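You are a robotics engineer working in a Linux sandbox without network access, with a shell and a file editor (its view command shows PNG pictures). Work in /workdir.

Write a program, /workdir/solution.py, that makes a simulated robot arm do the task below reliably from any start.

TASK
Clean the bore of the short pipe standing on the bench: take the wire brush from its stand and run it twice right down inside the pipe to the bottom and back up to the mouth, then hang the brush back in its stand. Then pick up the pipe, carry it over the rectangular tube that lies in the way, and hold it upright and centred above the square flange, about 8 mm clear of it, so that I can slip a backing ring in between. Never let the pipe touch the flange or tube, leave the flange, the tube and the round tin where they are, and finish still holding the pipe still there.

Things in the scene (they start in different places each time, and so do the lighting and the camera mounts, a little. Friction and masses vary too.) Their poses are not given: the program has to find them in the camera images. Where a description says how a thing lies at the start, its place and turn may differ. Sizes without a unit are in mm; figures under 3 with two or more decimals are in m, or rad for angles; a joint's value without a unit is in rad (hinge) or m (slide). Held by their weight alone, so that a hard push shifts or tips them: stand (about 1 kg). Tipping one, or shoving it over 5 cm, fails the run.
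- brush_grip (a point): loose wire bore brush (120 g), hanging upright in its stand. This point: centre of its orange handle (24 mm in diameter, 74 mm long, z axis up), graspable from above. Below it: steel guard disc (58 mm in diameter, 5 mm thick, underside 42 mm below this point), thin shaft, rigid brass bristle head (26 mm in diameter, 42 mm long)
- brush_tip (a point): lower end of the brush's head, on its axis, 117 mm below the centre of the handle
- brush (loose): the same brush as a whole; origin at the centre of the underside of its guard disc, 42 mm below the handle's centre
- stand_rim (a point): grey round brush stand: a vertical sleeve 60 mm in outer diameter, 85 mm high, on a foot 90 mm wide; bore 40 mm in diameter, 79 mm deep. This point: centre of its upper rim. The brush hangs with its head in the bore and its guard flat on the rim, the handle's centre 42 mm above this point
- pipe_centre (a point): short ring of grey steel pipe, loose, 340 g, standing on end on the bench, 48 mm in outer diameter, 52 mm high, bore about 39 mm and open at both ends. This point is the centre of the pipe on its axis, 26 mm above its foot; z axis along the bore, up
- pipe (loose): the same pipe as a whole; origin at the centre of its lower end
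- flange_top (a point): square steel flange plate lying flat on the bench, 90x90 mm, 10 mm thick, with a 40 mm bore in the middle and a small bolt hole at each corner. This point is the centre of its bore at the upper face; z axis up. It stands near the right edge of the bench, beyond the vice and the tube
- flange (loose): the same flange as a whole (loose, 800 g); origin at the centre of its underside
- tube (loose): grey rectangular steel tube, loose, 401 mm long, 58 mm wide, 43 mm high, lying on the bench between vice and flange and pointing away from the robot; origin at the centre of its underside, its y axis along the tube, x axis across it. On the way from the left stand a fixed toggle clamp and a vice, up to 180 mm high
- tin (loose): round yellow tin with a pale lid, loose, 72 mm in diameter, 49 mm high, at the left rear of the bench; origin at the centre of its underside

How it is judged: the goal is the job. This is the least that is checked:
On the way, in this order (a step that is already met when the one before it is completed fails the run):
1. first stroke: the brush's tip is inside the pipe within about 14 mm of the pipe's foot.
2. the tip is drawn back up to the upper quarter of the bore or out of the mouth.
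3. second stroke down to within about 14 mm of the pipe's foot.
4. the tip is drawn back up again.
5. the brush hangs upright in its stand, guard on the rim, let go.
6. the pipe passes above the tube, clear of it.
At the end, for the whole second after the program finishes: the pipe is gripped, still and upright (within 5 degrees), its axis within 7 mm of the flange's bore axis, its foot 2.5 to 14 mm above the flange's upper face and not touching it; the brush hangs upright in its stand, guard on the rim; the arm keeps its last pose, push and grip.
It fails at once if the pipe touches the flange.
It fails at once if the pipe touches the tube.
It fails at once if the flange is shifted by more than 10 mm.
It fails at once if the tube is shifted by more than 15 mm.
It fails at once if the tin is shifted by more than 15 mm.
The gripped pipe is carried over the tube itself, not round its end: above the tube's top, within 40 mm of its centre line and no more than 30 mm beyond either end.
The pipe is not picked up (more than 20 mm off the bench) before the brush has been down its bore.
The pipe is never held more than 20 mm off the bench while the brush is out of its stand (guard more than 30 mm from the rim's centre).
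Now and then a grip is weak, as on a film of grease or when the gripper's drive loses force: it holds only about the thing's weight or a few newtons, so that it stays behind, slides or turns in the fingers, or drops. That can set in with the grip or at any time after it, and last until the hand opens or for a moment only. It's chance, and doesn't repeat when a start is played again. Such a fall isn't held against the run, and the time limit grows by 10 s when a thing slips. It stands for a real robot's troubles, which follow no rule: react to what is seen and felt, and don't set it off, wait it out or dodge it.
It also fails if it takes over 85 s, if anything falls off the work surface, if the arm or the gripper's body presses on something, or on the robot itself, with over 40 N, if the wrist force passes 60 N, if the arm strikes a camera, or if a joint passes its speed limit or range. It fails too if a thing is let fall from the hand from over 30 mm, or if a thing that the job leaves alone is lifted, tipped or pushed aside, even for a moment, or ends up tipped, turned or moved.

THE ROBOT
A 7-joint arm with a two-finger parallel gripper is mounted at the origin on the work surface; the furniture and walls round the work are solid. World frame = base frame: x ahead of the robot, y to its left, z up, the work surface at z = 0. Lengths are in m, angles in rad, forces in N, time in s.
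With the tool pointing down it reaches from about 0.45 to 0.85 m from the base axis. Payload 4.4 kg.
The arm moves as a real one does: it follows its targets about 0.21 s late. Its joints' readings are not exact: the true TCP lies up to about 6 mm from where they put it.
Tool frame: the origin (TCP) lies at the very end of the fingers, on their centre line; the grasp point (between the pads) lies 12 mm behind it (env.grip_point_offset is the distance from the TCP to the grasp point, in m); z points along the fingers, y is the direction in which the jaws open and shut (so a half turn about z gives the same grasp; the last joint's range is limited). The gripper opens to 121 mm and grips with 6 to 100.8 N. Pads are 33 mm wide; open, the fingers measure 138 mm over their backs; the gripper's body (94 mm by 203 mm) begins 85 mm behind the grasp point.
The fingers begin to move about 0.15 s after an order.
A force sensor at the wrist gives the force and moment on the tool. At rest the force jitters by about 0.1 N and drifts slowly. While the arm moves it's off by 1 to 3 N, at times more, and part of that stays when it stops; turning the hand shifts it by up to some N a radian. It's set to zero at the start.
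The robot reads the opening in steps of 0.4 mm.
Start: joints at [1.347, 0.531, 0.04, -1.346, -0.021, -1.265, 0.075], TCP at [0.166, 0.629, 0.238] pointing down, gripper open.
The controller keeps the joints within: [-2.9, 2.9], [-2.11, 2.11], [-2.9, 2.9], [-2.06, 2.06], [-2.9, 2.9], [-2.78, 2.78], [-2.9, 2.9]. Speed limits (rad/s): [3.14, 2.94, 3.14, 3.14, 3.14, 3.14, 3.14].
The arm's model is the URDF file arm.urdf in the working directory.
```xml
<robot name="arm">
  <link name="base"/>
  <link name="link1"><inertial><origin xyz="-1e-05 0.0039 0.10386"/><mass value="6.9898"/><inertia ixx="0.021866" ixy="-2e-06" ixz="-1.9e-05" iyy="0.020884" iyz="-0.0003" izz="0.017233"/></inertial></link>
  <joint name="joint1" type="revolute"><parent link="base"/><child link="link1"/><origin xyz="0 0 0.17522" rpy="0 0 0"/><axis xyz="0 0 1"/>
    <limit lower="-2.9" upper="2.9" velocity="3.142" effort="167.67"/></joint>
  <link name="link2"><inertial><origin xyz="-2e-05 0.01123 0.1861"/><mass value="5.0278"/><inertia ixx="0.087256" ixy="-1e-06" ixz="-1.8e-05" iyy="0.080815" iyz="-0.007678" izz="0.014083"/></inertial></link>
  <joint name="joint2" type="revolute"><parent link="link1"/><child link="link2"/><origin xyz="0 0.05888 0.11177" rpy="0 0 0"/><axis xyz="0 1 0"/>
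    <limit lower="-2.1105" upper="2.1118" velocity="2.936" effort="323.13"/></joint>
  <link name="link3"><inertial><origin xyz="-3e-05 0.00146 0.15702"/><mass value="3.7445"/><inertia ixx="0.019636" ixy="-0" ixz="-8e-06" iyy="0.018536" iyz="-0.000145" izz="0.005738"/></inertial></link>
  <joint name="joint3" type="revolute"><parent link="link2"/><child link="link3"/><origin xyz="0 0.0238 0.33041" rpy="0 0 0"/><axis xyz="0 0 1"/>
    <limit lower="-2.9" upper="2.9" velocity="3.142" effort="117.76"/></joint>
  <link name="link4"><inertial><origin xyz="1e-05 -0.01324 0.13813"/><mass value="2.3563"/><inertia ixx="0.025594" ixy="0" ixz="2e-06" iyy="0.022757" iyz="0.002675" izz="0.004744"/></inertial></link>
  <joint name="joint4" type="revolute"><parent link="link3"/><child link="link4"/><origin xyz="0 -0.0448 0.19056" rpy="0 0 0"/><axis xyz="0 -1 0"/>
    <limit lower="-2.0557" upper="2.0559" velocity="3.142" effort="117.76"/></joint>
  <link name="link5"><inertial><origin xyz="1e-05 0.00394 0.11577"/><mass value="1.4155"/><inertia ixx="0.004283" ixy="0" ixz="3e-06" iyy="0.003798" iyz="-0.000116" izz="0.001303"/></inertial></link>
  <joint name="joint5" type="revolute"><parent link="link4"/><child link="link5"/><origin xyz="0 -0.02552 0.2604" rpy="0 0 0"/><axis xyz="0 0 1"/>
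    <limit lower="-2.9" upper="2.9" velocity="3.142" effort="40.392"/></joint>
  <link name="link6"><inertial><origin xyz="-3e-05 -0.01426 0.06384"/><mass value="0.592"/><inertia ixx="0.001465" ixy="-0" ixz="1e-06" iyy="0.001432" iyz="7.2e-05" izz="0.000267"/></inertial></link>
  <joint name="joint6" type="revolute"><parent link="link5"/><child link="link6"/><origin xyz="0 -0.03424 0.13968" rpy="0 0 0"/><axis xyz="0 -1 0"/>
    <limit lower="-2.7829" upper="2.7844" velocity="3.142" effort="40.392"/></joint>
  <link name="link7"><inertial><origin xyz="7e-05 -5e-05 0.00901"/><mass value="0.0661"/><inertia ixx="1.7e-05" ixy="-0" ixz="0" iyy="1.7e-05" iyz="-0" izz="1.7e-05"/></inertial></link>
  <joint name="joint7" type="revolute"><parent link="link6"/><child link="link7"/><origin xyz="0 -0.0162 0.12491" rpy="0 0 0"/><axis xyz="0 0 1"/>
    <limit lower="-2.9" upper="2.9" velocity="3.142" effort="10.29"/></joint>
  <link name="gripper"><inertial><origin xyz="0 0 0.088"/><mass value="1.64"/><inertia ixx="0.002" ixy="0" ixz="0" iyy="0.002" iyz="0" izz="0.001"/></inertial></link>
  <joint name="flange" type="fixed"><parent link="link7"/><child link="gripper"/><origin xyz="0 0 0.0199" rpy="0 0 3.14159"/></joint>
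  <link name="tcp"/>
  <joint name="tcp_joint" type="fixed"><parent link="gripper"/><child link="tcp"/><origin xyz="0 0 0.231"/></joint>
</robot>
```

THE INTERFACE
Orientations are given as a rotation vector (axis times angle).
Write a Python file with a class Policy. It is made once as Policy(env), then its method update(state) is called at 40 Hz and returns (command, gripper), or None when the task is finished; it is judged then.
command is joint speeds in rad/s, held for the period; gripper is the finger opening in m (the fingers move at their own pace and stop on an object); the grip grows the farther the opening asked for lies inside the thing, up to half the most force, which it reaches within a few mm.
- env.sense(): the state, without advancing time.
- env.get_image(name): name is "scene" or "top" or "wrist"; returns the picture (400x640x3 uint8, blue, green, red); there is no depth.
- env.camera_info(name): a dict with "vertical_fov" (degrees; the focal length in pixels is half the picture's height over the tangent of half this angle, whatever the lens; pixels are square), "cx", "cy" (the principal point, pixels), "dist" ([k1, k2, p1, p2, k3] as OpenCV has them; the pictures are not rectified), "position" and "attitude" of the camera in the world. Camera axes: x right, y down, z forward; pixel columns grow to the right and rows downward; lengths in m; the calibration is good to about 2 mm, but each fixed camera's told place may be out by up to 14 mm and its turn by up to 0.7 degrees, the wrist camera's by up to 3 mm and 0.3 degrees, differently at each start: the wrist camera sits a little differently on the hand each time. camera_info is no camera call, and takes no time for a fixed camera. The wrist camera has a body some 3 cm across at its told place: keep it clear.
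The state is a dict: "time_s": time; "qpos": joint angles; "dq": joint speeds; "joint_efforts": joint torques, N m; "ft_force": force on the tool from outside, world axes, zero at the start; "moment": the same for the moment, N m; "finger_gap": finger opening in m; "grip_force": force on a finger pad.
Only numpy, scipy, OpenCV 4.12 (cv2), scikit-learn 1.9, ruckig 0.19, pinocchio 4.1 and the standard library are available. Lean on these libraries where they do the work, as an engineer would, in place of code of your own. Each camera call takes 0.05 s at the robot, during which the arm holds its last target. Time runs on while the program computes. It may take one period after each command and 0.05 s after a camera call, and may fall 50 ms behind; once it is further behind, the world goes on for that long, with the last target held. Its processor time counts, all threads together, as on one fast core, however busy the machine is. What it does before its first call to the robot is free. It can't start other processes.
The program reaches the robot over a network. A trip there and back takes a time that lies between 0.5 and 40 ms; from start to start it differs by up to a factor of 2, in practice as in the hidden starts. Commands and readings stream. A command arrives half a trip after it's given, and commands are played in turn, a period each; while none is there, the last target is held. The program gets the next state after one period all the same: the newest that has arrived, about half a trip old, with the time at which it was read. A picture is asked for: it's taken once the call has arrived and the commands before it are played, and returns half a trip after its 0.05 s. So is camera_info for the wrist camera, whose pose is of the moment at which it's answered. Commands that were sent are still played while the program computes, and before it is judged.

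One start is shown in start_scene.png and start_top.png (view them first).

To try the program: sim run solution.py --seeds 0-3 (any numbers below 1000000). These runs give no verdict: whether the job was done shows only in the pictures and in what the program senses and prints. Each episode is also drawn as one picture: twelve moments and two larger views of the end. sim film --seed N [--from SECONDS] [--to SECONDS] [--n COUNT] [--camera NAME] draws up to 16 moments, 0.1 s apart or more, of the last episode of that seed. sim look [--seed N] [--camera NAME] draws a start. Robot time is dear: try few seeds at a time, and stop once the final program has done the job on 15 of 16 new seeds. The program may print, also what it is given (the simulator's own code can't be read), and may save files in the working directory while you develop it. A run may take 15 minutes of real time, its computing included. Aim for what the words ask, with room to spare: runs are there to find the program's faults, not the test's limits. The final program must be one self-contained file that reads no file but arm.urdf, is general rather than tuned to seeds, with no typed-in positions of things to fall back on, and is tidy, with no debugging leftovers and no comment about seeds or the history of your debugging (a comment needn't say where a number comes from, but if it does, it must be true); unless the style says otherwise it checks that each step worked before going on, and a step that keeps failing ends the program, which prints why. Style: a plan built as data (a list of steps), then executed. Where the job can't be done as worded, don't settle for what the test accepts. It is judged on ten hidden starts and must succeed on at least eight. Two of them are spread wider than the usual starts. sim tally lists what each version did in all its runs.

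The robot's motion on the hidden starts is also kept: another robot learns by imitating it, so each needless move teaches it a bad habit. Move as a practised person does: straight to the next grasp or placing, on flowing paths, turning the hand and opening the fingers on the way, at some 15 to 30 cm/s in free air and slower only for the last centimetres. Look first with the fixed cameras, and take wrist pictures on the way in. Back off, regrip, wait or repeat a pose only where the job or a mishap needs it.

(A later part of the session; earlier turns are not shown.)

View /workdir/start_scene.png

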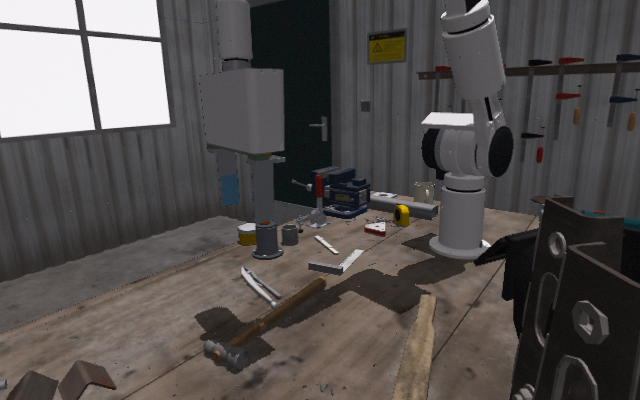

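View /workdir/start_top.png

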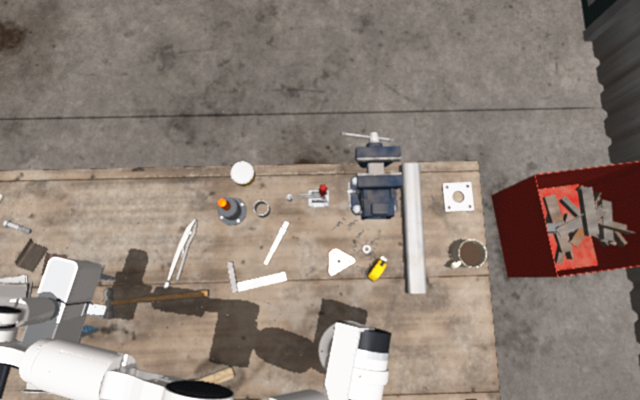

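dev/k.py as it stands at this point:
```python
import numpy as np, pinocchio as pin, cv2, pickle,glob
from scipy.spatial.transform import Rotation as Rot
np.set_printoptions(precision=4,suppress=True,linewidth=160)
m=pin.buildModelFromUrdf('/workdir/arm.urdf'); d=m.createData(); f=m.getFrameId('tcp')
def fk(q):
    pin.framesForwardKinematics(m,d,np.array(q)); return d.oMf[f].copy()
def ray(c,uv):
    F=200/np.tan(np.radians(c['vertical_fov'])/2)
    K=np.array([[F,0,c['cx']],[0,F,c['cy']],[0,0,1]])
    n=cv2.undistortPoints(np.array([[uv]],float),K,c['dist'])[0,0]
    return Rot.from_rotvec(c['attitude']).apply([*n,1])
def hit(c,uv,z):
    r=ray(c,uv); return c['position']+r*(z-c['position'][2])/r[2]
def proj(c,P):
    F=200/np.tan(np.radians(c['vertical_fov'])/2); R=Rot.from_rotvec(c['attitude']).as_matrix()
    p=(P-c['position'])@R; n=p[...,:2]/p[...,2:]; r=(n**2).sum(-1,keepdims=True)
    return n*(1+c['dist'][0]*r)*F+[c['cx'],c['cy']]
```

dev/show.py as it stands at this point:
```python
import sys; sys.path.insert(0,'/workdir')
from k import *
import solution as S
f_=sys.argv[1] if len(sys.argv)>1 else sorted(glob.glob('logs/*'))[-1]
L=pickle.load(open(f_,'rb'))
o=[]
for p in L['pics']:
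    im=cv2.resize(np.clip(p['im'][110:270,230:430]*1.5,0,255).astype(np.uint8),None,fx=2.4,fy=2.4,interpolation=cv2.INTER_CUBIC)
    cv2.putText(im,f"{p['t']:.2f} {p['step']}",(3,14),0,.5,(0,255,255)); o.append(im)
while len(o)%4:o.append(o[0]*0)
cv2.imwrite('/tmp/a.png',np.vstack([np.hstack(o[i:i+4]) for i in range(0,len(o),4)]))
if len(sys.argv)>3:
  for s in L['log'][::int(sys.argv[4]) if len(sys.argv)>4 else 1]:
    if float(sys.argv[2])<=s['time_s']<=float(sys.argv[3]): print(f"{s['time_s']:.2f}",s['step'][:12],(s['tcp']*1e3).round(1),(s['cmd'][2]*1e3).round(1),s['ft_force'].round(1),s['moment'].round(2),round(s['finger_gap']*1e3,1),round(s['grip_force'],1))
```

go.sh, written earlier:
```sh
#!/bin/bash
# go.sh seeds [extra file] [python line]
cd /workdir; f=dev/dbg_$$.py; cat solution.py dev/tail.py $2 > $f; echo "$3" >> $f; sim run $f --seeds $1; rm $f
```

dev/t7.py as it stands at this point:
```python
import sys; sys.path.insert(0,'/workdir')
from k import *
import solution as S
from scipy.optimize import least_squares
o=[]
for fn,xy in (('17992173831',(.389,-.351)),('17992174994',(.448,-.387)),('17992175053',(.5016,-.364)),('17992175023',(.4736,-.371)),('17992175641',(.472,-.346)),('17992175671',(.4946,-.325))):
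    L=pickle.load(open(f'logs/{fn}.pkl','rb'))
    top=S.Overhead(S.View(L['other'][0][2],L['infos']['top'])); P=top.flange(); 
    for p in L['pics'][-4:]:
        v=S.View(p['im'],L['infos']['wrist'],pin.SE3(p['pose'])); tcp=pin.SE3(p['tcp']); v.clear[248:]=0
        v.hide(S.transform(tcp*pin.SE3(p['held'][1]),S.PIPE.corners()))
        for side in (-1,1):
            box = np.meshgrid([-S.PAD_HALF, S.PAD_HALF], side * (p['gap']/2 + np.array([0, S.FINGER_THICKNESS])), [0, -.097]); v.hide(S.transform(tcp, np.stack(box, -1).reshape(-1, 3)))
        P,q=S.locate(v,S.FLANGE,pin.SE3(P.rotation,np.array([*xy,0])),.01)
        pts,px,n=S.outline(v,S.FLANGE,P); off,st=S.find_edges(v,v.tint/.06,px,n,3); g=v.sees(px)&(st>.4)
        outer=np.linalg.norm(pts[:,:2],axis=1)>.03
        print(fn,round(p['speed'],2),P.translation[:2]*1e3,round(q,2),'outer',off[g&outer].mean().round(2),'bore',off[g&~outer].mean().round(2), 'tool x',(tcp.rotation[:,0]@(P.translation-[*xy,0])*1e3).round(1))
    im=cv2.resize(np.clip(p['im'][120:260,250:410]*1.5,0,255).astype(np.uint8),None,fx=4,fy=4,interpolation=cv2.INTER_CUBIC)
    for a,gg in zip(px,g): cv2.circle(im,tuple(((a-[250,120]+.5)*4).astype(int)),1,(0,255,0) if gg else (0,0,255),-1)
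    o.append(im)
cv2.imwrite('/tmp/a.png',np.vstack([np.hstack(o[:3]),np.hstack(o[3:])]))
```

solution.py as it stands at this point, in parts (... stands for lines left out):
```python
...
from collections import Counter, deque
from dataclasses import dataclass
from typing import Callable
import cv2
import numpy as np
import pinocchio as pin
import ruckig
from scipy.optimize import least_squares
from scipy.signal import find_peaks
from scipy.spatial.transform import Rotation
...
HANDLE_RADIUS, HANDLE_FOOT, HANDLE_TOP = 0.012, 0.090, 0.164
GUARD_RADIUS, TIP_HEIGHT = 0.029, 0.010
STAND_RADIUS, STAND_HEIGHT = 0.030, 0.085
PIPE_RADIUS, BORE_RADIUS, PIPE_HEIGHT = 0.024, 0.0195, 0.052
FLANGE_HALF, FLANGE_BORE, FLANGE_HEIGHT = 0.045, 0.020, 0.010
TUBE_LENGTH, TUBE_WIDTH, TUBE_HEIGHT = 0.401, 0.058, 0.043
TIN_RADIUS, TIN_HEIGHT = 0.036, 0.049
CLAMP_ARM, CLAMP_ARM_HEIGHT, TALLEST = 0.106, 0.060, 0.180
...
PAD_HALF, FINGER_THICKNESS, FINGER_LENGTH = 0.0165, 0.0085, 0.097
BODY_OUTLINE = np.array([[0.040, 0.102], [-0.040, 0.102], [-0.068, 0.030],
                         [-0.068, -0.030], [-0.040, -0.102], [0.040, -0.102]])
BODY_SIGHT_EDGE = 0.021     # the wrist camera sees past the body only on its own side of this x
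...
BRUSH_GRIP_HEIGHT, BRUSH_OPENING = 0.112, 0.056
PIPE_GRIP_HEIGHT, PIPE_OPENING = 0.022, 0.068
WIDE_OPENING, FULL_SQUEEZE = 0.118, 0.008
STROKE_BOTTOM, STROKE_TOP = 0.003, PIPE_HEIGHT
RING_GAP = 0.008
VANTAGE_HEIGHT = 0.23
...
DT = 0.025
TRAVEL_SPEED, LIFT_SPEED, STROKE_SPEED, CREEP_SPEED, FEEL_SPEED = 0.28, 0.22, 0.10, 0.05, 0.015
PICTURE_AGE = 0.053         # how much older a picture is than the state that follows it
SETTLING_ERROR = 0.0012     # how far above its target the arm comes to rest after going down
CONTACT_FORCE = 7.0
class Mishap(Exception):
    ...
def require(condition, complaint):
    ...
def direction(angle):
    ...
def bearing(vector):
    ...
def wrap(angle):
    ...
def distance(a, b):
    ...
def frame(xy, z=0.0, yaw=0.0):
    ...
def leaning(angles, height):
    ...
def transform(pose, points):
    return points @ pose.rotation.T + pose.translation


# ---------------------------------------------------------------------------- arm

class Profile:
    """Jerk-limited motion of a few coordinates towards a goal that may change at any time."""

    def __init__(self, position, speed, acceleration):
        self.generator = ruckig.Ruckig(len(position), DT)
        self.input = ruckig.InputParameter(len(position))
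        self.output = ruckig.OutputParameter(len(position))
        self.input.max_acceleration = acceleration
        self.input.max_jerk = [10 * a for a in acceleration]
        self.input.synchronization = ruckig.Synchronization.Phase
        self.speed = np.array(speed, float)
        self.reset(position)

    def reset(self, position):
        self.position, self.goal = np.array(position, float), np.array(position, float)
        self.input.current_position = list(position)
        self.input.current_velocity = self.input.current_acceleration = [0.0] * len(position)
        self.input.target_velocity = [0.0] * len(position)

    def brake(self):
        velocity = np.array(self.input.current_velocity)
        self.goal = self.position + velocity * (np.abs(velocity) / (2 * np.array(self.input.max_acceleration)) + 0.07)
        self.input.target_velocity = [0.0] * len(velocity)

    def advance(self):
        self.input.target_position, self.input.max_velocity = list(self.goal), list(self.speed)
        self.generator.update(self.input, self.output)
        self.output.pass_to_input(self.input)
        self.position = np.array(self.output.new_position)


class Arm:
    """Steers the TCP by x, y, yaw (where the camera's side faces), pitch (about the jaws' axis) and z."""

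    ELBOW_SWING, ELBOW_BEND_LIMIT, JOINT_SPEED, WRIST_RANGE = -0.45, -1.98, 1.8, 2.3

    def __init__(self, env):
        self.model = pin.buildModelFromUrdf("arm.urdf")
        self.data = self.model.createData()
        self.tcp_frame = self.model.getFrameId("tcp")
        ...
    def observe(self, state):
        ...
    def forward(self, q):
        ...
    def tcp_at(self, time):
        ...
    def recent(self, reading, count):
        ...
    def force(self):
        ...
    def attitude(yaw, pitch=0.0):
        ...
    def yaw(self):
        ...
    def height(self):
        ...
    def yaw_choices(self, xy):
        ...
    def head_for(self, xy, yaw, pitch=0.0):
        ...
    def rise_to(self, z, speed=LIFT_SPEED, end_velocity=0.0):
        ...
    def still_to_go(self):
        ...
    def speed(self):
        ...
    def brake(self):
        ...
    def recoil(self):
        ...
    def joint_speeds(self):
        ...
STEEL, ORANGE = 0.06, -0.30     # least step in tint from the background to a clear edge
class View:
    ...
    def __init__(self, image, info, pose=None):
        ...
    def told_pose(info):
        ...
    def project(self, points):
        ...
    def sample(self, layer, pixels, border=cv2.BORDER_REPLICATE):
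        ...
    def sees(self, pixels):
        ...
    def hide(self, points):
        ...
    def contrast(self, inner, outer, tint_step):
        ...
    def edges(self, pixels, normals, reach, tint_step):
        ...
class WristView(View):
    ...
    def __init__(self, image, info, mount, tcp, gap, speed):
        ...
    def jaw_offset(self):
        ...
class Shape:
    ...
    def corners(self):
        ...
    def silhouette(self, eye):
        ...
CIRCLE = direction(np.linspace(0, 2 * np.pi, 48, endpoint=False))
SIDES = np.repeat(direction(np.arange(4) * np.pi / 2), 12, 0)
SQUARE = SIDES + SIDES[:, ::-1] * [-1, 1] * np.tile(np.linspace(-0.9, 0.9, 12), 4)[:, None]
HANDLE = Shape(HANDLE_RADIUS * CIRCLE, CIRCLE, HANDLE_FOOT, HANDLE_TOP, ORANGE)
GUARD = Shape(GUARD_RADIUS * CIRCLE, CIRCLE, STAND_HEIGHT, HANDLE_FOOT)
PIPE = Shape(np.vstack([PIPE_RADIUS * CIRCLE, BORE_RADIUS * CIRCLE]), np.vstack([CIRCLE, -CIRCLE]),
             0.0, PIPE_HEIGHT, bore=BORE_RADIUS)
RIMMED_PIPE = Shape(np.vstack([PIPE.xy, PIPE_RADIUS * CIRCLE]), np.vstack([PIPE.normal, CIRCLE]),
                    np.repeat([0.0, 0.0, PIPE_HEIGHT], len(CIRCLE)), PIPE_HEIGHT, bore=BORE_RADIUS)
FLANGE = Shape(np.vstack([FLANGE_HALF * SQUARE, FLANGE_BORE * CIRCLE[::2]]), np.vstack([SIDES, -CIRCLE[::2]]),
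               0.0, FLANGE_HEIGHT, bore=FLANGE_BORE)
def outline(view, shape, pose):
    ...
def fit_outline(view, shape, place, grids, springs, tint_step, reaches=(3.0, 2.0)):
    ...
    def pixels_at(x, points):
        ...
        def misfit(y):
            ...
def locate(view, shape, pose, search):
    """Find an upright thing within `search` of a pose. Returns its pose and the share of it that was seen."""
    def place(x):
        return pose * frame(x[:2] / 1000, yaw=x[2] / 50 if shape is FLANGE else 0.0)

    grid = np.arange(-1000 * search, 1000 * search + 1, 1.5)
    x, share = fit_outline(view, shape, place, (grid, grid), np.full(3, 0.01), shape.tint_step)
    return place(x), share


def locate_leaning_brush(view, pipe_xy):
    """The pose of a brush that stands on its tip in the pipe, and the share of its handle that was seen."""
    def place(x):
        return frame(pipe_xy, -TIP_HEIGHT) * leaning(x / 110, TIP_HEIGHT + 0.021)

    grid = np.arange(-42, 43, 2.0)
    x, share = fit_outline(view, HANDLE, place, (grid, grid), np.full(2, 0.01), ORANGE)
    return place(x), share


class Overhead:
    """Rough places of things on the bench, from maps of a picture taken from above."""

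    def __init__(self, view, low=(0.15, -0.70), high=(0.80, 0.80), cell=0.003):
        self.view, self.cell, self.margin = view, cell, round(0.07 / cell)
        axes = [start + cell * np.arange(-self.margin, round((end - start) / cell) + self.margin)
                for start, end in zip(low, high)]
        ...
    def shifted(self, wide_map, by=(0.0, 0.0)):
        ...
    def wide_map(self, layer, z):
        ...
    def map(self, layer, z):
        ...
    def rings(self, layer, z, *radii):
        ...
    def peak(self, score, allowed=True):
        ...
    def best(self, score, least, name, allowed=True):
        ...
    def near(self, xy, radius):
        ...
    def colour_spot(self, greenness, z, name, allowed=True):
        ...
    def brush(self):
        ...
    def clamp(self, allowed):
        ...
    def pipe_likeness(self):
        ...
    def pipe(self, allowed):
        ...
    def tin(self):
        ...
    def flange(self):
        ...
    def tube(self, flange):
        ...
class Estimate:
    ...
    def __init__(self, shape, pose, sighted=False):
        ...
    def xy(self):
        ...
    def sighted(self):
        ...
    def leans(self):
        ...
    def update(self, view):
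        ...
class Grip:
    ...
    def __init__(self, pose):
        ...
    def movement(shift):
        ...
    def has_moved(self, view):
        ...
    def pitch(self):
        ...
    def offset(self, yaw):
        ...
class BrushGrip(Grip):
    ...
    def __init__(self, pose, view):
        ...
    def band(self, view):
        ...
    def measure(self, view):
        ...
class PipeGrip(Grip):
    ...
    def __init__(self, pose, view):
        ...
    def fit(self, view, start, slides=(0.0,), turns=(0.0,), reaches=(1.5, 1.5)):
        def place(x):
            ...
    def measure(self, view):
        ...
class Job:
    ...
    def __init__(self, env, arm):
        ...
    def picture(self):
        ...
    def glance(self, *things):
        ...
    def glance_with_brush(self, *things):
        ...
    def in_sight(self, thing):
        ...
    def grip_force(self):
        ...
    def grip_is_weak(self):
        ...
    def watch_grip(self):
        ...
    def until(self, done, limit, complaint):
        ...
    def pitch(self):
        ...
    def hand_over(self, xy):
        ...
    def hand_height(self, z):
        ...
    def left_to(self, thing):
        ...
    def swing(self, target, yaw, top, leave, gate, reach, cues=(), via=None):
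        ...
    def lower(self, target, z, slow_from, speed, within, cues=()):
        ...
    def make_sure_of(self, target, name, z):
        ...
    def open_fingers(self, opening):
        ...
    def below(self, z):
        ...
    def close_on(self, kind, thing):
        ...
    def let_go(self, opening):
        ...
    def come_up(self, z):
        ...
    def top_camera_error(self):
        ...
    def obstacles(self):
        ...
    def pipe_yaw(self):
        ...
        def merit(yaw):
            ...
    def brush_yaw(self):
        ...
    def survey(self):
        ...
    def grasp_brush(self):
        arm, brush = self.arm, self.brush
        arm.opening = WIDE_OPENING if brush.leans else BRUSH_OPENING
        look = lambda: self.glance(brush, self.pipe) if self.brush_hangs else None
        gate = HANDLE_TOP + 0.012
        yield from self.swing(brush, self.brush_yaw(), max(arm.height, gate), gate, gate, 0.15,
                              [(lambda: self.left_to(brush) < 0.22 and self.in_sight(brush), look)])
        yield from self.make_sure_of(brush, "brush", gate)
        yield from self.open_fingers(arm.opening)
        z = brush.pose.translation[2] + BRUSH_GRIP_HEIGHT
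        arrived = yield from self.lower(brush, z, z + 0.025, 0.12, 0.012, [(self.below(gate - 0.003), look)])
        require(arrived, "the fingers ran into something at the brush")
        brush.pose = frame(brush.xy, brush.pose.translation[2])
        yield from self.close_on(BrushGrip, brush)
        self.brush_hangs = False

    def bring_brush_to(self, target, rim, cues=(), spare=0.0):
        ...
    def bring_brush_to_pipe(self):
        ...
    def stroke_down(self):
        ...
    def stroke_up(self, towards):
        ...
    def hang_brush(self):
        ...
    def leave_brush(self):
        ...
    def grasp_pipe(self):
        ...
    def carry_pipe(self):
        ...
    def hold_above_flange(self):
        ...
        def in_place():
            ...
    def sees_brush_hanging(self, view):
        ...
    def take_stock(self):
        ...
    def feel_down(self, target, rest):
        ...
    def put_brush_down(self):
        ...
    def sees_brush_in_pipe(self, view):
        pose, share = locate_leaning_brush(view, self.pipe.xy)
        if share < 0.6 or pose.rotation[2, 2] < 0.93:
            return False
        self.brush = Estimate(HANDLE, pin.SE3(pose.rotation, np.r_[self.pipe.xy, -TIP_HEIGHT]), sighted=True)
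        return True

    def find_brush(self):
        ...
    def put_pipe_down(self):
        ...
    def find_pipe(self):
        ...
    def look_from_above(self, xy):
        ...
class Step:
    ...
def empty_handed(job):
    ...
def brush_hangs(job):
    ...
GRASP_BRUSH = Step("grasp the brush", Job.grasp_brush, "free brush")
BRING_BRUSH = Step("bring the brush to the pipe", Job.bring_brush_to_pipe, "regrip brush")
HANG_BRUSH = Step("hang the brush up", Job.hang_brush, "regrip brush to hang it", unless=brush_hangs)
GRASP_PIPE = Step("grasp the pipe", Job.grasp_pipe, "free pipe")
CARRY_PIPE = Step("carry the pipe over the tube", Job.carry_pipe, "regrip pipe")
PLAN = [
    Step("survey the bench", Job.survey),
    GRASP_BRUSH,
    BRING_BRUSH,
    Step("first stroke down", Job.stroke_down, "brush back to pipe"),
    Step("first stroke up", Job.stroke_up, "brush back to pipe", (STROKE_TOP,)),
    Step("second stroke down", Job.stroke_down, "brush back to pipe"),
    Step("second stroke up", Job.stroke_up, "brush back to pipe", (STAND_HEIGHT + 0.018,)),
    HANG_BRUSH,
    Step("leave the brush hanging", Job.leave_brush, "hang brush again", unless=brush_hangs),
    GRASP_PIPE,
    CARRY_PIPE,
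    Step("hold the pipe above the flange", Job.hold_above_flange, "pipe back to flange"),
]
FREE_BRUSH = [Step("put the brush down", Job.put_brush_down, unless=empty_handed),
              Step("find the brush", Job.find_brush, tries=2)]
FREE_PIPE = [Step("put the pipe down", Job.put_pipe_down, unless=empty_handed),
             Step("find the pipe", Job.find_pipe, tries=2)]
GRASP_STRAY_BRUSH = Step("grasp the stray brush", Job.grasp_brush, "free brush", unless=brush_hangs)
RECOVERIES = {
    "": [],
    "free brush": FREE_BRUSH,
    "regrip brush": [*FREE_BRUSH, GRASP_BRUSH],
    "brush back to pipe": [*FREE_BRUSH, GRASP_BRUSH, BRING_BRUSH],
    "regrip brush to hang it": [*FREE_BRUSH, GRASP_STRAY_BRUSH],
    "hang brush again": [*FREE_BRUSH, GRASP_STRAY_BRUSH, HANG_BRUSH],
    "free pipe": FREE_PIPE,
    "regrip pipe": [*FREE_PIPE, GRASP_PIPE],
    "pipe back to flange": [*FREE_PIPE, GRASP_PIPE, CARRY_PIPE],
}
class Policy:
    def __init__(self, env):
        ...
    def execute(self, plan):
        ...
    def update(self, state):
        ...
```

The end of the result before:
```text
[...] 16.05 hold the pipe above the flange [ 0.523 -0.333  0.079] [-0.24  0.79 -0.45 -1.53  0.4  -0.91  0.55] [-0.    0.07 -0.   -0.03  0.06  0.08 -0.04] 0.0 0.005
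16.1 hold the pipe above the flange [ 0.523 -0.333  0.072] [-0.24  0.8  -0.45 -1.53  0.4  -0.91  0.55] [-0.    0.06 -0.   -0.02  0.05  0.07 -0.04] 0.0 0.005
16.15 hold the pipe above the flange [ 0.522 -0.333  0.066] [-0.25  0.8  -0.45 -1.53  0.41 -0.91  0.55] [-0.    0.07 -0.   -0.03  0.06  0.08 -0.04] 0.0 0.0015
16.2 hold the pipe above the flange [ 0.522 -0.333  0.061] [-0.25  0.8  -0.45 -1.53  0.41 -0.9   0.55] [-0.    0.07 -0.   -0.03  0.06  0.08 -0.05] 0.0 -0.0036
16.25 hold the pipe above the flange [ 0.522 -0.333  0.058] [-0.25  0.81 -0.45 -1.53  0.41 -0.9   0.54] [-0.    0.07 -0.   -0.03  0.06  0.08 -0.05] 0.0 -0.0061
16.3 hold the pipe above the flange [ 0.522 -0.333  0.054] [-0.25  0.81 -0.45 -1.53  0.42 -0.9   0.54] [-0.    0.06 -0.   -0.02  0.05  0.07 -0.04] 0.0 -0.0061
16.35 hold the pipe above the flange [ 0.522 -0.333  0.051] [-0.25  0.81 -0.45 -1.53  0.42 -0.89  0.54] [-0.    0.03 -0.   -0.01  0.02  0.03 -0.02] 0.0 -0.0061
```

```bash
cd /workdir; sed -i 's/= -0.45, -1.98, 1.8, 2.3/= -0.45, -1.98, 2.4, 2.3/' solution.py; cat dev/inj.py dev/touch.py > dev/injt.py
(dev/go.sh 112 dev/injt.py "INJ=[('second stroke up',0.6,25,.02),('carry the pipe over the tube',2.0,5,.0002)]" > /tmp/o1 &
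dev/go.sh 132 dev/inj.py "INJ=[('bring the brush to the pipe',1.0,3,.0006),('carry the pipe over the tube',0.85,25,.01)]" > /tmp/o2 &
dev/go.sh 49 dev/inj.py "INJ=[('first stroke down',0.02,25,.02),('carry the pipe over the tube',0.35,5,.001)]" > /tmp/o3 & wait); cat /tmp/o[1-3]
```

```text
seed 112: ran (17.85 s, 0.21 s of it while the program computed)
  peaks (forces smoothed over 0.04 s; joint_speed as a share of its limit): {'wrist_N': 5.92, 'joint_speed': 0.47}
  printed:
    0.00 survey the bench
    0.35 grasp the brush
    3.42 bring the brush to the pipe
    5.22 first stroke down
    6.14 first stroke up
    7.01 second stroke down
    7.83 second stroke up
      INJECT 8.44
    8.6 s, 'second stroke up': the grip on the brush is fading; recovering.
    8.64 put the brush down
    9.4 s, 'put the brush down': the brush has slipped out of the fingers; recovering.
    9.42 find the brush
    13.1 s, 'find the brush': the brush has fallen over, outside its stand and the pipe; recovering.
    Giving up: 'find the brush' failed 2 times, last because the brush has fallen over, outside its stand and the pipe.
    /workdir/dev/logs/17992202820.pkl
seed 112 drawn, picture: /workdir/pics/film_28_112.png
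1 run
seed 132: ran (28.17 s, 0.3 s of it while the program computed)
  peaks (forces smoothed over 0.04 s; joint_speed as a share of its limit): {'wrist_N': 16.69, 'joint_speed': 0.3}
  printed:
    0.00 survey the bench
    0.33 grasp the brush
    4.03 bring the brush to the pipe
      INJECT 5.03
    5.2 s, 'bring the brush to the pipe': the grip on the brush is fading; recovering.
    5.23 put the brush down
    9.61 find the brush
    10.38 grasp the brush
    11.81 bring the brush to the pipe
    13.88 first stroke down
    14.81 first stroke up
    15.67 second stroke down
    16.49 second stroke up
    17.33 hang the brush up
    20.19 leave the brush hanging
    20.69 grasp the pipe
    23.24 carry the pipe over the tube
      INJECT 24.10
    24.3 s, 'carry the pipe over the tube': the grip on the pipe is fading; recovering.
    24.30 put the pipe down
    25.0 s, 'put the pipe down': the pipe has slipped out of the fingers; recovering.
    25.02 find the pipe
    26.2 s, 'find the pipe': no upright pipe is to be seen from above; recovering.
    Giving up: 'find the pipe' failed 2 times, last because no upright pipe is to be seen from above.
    /workdir/dev/logs/17992203282.pkl
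seed 132 drawn, picture: /workdir/pics/film_27_132.png
1 run
seed 49: ran (31.52 s, 0.23 s of it while the program computed)
  peaks (forces smoothed over 0.04 s; joint_speed as a share of its limit): {'wrist_N': 12.78, 'joint_speed': 0.66}
  printed:
    0.00 survey the bench
    0.33 grasp the brush
    3.40 bring the brush to the pipe
    5.17 first stroke down
      INJECT 5.20
    5.4 s, 'first stroke down': the grip on the brush is fading; recovering.
    5.40 put the brush down
    6.2 s, 'put the brush down': the brush has slipped out of the fingers; recovering.
    6.17 find the brush
    8.38 grasp the brush
    11.18 bring the brush to the pipe
    12.06 first stroke down
    12.88 first stroke up
    13.74 second stroke down
    14.57 second stroke up
    15.41 hang the brush up
    17.97 leave the brush hanging
    18.47 grasp the pipe
    20.77 carry the pipe over the tube
      INJECT 21.12
    21.3 s, 'carry the pipe over the tube': the grip on the pipe is fading; recovering.
    21.32 put the pipe down
    21.5 s, 'put the pipe down': the pipe has slipped out of the fingers; recovering.
    21.48 find the pipe
    21.85 grasp the pipe
    25.62 carry the pipe over the tube
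    28.88 hold the pipe above the flange
    Done after 30.2 s.
    /workdir/dev/logs/17992203378.pkl
seed 49 drawn, picture: /workdir/pics/film_26_49.png
1 run
```

```bash
cd /workdir/dev; python3 - <<'E'
from k import *
o=[]
for fn,t0,t1 in (('17992202820',9,20),('17992203282',25,30),('17992203378',6,11.5),('17992203378',21,25.9)):
    for p in pickle.load(open(f'logs/{fn}.pkl','rb'))['pics']:
        if t0<p['t']<t1:
            im=cv2.resize(np.clip(p['im'][60:270,170:490]*1.4,0,255).astype(np.uint8),None,fx=1.5,fy=1.5); cv2.putText(im,f"{fn[-4:]} {p['t']:.2f} {p['step']}",(3,14),0,.5,(0,255,255)); o.append(im)
while len(o)%4:o.append(o[0]*0)
cv2.imwrite('/tmp/b.png',np.vstack([np.hstack(o[i:i+4]) for i in range(0,len(o),4)]))
E
python3 show.py logs/17992203378.pkl 21.2 26 6
```

View /tmp/b.png

```text
21.20 carry the pi [517.9 125.8  30.8] 70.9 [-0.2  0.2 -5.3] [-0.03  0.04 -0.02] 47.3 50.4
21.35 put the pipe [519.5 126.5  56.3] 57.3 [ 1.1 -0.7  0.2] [ 0.   -0.02 -0.01] 48.7 0.0
21.50 find the pip [522.7 128.3  70. ] 57.3 [0.4 0.1 1.7] [ 0.01 -0.03 -0.01] 42.2 0.0
21.65 find the pip [519.6 127.   60. ] 57.3 [-0.3  0.1 -0.4] [ 0.    0.02 -0.01] 40.8 0.0
21.80 find the pip [519.3 126.9  57.4] 57.3 [ 0.1 -0.3 -0.1] [ 0.01 -0.    0.02] 60.5 0.0
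22.02 grasp the pi [519.6 127.   57.3] 60.2 [-0.1 -0.4 -0.1] [0.02 0.   0.01] 68.0 0.0
22.17 grasp the pi [519.4 127.   58.6] 75.5 [ 0.3  0.4 -1.3] [ 0.02 -0.03 -0.  ] 68.0 0.0
22.32 grasp the pi [519.1 126.4  68.6] 83.0 [-0.1 -0.2 -0.6] [ 0.01  0.02 -0.01] 68.0 0.0
22.47 grasp the pi [523.1 126.8  79.8] 83.0 [-0.4  0.1  0.9] [0.03 0.   0.  ] 68.0 0.0
22.62 grasp the pi [528.  124.7  83.4] 83.0 [0.3 0.3 0. ] [-0.02 -0.04  0.  ] 68.0 0.0
22.77 grasp the pi [529.6 123.6  84.1] 83.0 [-0.1  0.8  0.2] [-0.01 -0.01  0.  ] 68.0 0.0
22.92 grasp the pi [529.9 123.4  84.3] 83.0 [-1.1  0.5 -0.1] [0.01 0.   0.  ] 68.0 0.0
23.07 grasp the pi [530.  123.4  84.4] 83.0 [ 0.2  0.8 -0.9] [-0.01 -0.01 -0.  ] 68.0 0.0
23.22 grasp the pi [530.1 123.4  84.4] 83.0 [ 0.1 -0.2  0.3] [-0.   -0.01 -0.  ] 68.0 0.0
23.37 grasp the pi [530.1 123.4  84.4] 83.0 [0.2 1.  0.8] [-0.   -0.01  0.  ] 68.0 0.0
23.52 grasp the pi [530.1 123.4  84.4] 83.0 [ 1.4  0.2 -0.3] [-0.01 -0.    0.  ] 68.0 0.0
23.67 grasp the pi [530.1 123.4  84.4] 83.0 [ 0.3 -0.2 -0.4] [-0.01 -0.    0.  ] 68.0 0.0
23.82 grasp the pi [530.1 123.4  84.4] 83.0 [-0.4 -0.4  0.1] [-0.01 -0.01 -0.01] 68.0 0.0
23.97 grasp the pi [530.1 123.4  84.4] 83.0 [ 0.8 -0.2 -0.1] [-0.02  0.02  0.02] 68.0 0.0
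24.12 grasp the pi [530.1 123.4  84.4] 83.0 [ 0.  -0.3  0.2] [-0.02  0.    0.01] 68.0 0.0
24.27 grasp the pi [530.1 123.4  84.4] 83.0 [-0.8  0.9 -0.3] [-0.01  0.02  0.01] 68.0 0.0
24.42 grasp the pi [530.1 123.4  84.4] 83.0 [ 1.1  0.9 -1.1] [-0.02  0.02  0.02] 68.0 0.0
24.62 grasp the pi [530.1 123.4  84.4] 81.5 [0.4 0.8 0.8] [-0.02  0.02  0.01] 68.0 0.0
24.77 grasp the pi [530.1 122.9  83.9] 65.3 [0.5 0.8 0.5] [-0.    0.01  0.02] 68.0 0.0
24.93 grasp the pi [529.6 121.1  74. ] 44.9 [0.5 0.1 0.6] [-0.02  0.03  0.01] 68.0 0.0
25.07 grasp the pi [528.1 119.7  54.9] 30.3 [-1.   0.3 -0.8] [-0.02  0.03  0.03] 68.0 0.0
25.23 grasp the pi [527.7 119.2  38.3] 21.0 [ 0.   0.6 -0.9] [-0.01  0.02  0.01] 68.0 0.0
25.38 grasp the pi [527.6 119.   26.4] 20.8 [ 0.5  0.5 -1.1] [-0.01  0.01  0.03] 68.0 0.0
25.52 grasp the pi [527.8 119.1  22.5] 20.8 [ 0.3 -0.   0. ] [-0.02  0.01  0.02] 62.3 0.0
25.73 carry the pi [528.2 119.3  22. ] 21.4 [-0.4 -0.5  4.3] [-0.15  0.3   0.02] 47.3 50.4
25.88 carry the pi [528.2 119.3  22. ] 35.0 [-0.5 -0.7  3.1] [-0.19  0.31  0.03] 47.3 50.4
```

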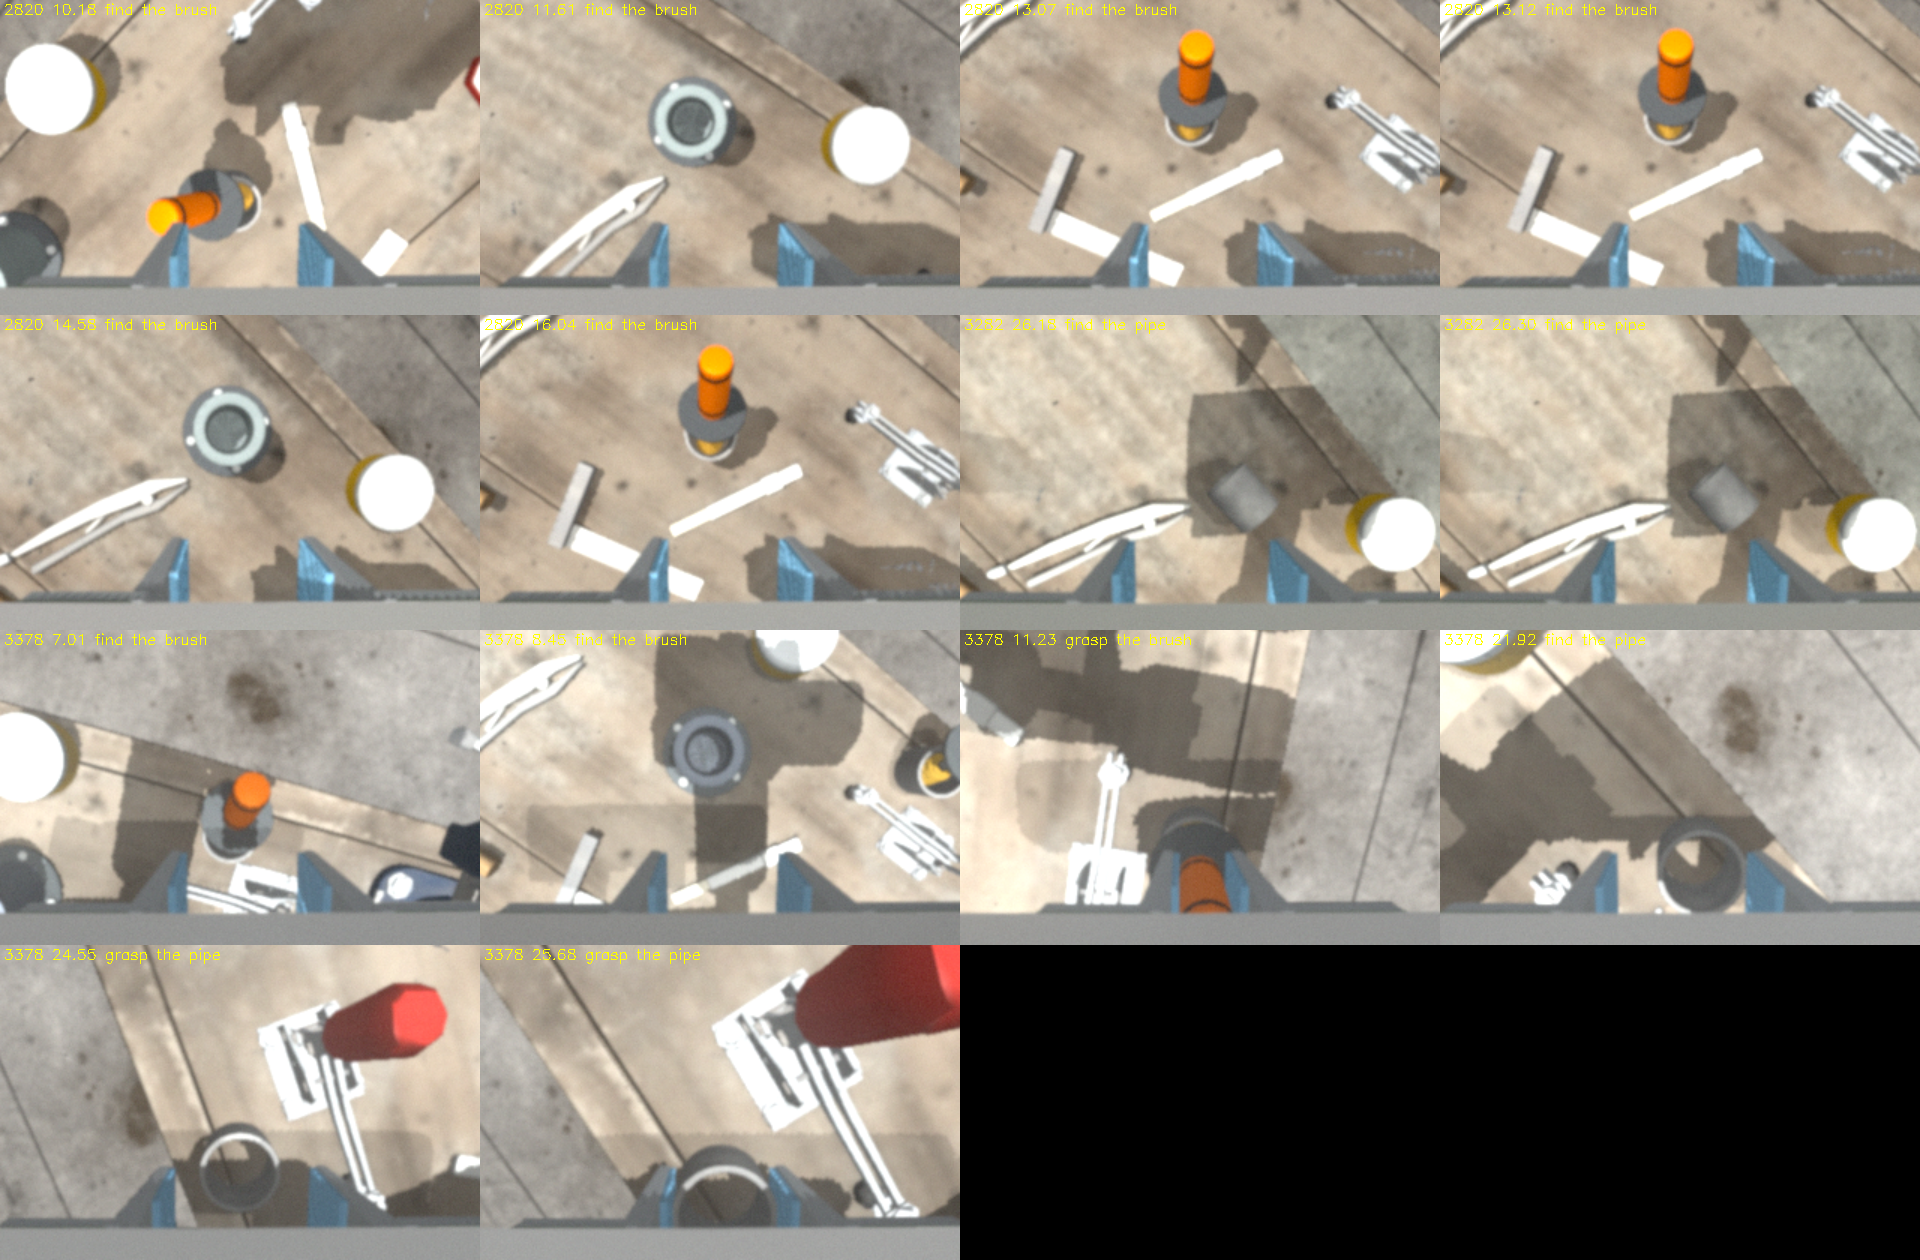

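```bash
cd /workdir; python3 - <<'E'
s=open('solution.py').read()
def between(a,b,new):
    global s
    i=s.index(a); j=s.index(b,i) if b else len(s); s=s[:i]+new+s[j:]
def rep(a,b):
    global s
    assert s.count(a)==1,(a,s.count(a)); s=s.replace(a,b)
between("    def place(x):\n        return frame(pipe_xy, -TIP","class Overhead",'''    lean = np.zeros(2)

    def place(x):
        return frame(pipe_xy, -TIP_HEIGHT) * leaning((lean + x[:2]) / 110, TIP_HEIGHT + 0.021) * frame(x[2:] / 1000)

    for search in (56, 12):
        grid = np.arange(-search, search + 1, 2.0)
        x, share = fit_outline(view, HANDLE, place, (grid, grid), np.array([0.01, 0.01, 0.2, 0.2]), ORANGE)
        lean += x[:2]
    return place(np.zeros(4)), share


''')
rep('''        if share < 0.6 or pose.rotation[2, 2] < 0.93:
            return False
        self.brush = Estimate(HANDLE, pin.SE3(pose.rotation, np.r_[self.pipe.xy, -TIP_HEIGHT]), sighted=True)
''','''        up = pose.rotation[:, 2]
        if share < 0.6 or up[2] < np.cos(0.5):
            return False
        between_top_and_pipe = np.r_[self.pipe.xy + 0.05 * up[:2], -TIP_HEIGHT]
        self.brush = Estimate(HANDLE, pin.SE3(pose.rotation, between_top_and_pipe), sighted=True)
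''')
rep('''        brush.pose = frame(brush.xy, brush.pose.translation[2])
''','''        if brush.leans:
            brush.pose = frame(self.pipe.xy, -TIP_HEIGHT)
            arm.head_for(brush.xy, arm.turn.goal[0])
''')
open('solution.py','w').write(s)
E
cd dev; python3 - <<'E'
import sys; sys.path.insert(0,'/workdir')
from k import *
import solution as S
for fn in ('17992202820','17992203378','17992182729','17992182716'):
    L=pickle.load(open(f'logs/{fn}.pkl','rb')); xy=np.median([s['tcp'][:2] for s in L['log'] if 'first stroke' in s['step']] or [[np.nan]*2],0)
    if fn[-4:]=='3378': xy=np.median([s['tcp'][:2] for s in L['log'] if 'second stroke' in s['step']],0)
    if fn[-4:]=='2729': xy=L['log'][-1]['tcp'][:2]
    for p in L['pics']:
        if p['step']=='find the brush':
            tcp=pin.SE3(p['tcp']); v=S.WristView(p['im'],L['infos']['wrist'],tcp.inverse()*pin.SE3(p['pose']),tcp,p['gap'],0)
            P,q=S.locate_leaning_brush(v,xy); print(fn,p['t'],round(q,2),np.degrees(np.arccos(P.rotation[2,2])).round(1),np.degrees(S.bearing(P.rotation[:,2])).round())
E
cd ..; (dev/go.sh 112 dev/injt.py "INJ=[('second stroke up',0.6,25,.02),('carry the pipe over the tube',2.0,5,.0002)]" > /tmp/o1 &
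dev/go.sh 106 dev/injt.py "INJ=[('carry the pipe over the tube',2.4,4,.0001)]" > /tmp/o2 & wait); cat /tmp/o[12]
```

```text
17992202820 10.175 0.88 20.8 35.0
17992202820 11.6083 0.0 0.0 0.0
17992202820 13.0667 1.0 20.5 36.0
17992202820 13.125 1.0 20.2 36.0
17992202820 14.5833 0.0 0.0 0.0
17992202820 16.0417 1.0 20.3 36.0
17992203378 7.0083 1.0 20.6 5.0
17992203378 8.45 1.0 17.3 15.0
17992182729 5.3833 0.69 15.5 82.0
17992182729 9.9583 0.35 5.1 37.0
17992182729 14.0417 0.5 6.2 -46.0
17992182729 17.4417 0.58 6.6 24.0
17992182716 8.65 1.0 2.2 70.0
seed 112: ran (25.51 s, 0.12 s of it while the program computed)
  peaks (forces smoothed over 0.04 s; joint_speed as a share of its limit): {'wrist_N': 22.04, 'joint_speed': 0.33}
  printed:
    0.00 survey the bench
    0.27 grasp the brush
    3.33 bring the brush to the pipe
    5.13 first stroke down
    6.06 first stroke up
    6.92 second stroke down
    7.75 second stroke up
      INJECT 8.36
    8.6 s, 'second stroke up': the grip on the brush is fading; recovering.
    8.56 put the brush down
    9.3 s, 'put the brush down': the brush has slipped out of the fingers; recovering.
    9.33 find the brush
    10.03 grasp the brush
    12.32 bring the brush to the pipe
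    13.20 hang the brush up
    16.01 leave the brush hanging
    16.51 grasp the pipe
    18.81 carry the pipe over the tube
      INJECT 20.82
    22.20 hold the pipe above the flange
    23.33 dev touchdown
    TRUE GAP 0.1 mm; moment [0.85415607 0.44600962 0.00845491]
    Done after 24.2 s.
    /workdir/dev/logs/17992204843.pkl
seed 112 drawn, picture: /workdir/pics/film_29_112.png
1 run
seed 106: ran (34.97 s, 0.23 s of it while the program computed)
  peaks (forces smoothed over 0.04 s; joint_speed as a share of its limit): {'wrist_N': 25.33, 'joint_speed': 0.36}
  printed:
    0.00 survey the bench
    0.36 grasp the brush
    3.99 bring the brush to the pipe
    5.85 first stroke down
    6.78 first stroke up
    7.61 second stroke down
    8.43 second stroke up
    9.23 hang the brush up
    11.87 leave the brush hanging
    12.37 grasp the pipe
    14.70 carry the pipe over the tube
      INJECT 17.10
    18.73 hold the pipe above the flange
    19.7 s, 'hold the pipe above the flange': the pipe ran into something above the flange; recovering.
    19.73 put the pipe down
    26.12 find the pipe
    26.24 grasp the pipe
    26.62 carry the pipe over the tube
    30.66 hold the pipe above the flange
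    31.88 dev touchdown
    TRUE GAP 7.3 mm; moment [ 0.04175383  0.17074653 -0.00232623]
    Done after 33.7 s.
    /workdir/dev/logs/17992204973.pkl
seed 106 drawn, picture: /workdir/pics/film_30_106.png
1 run
```

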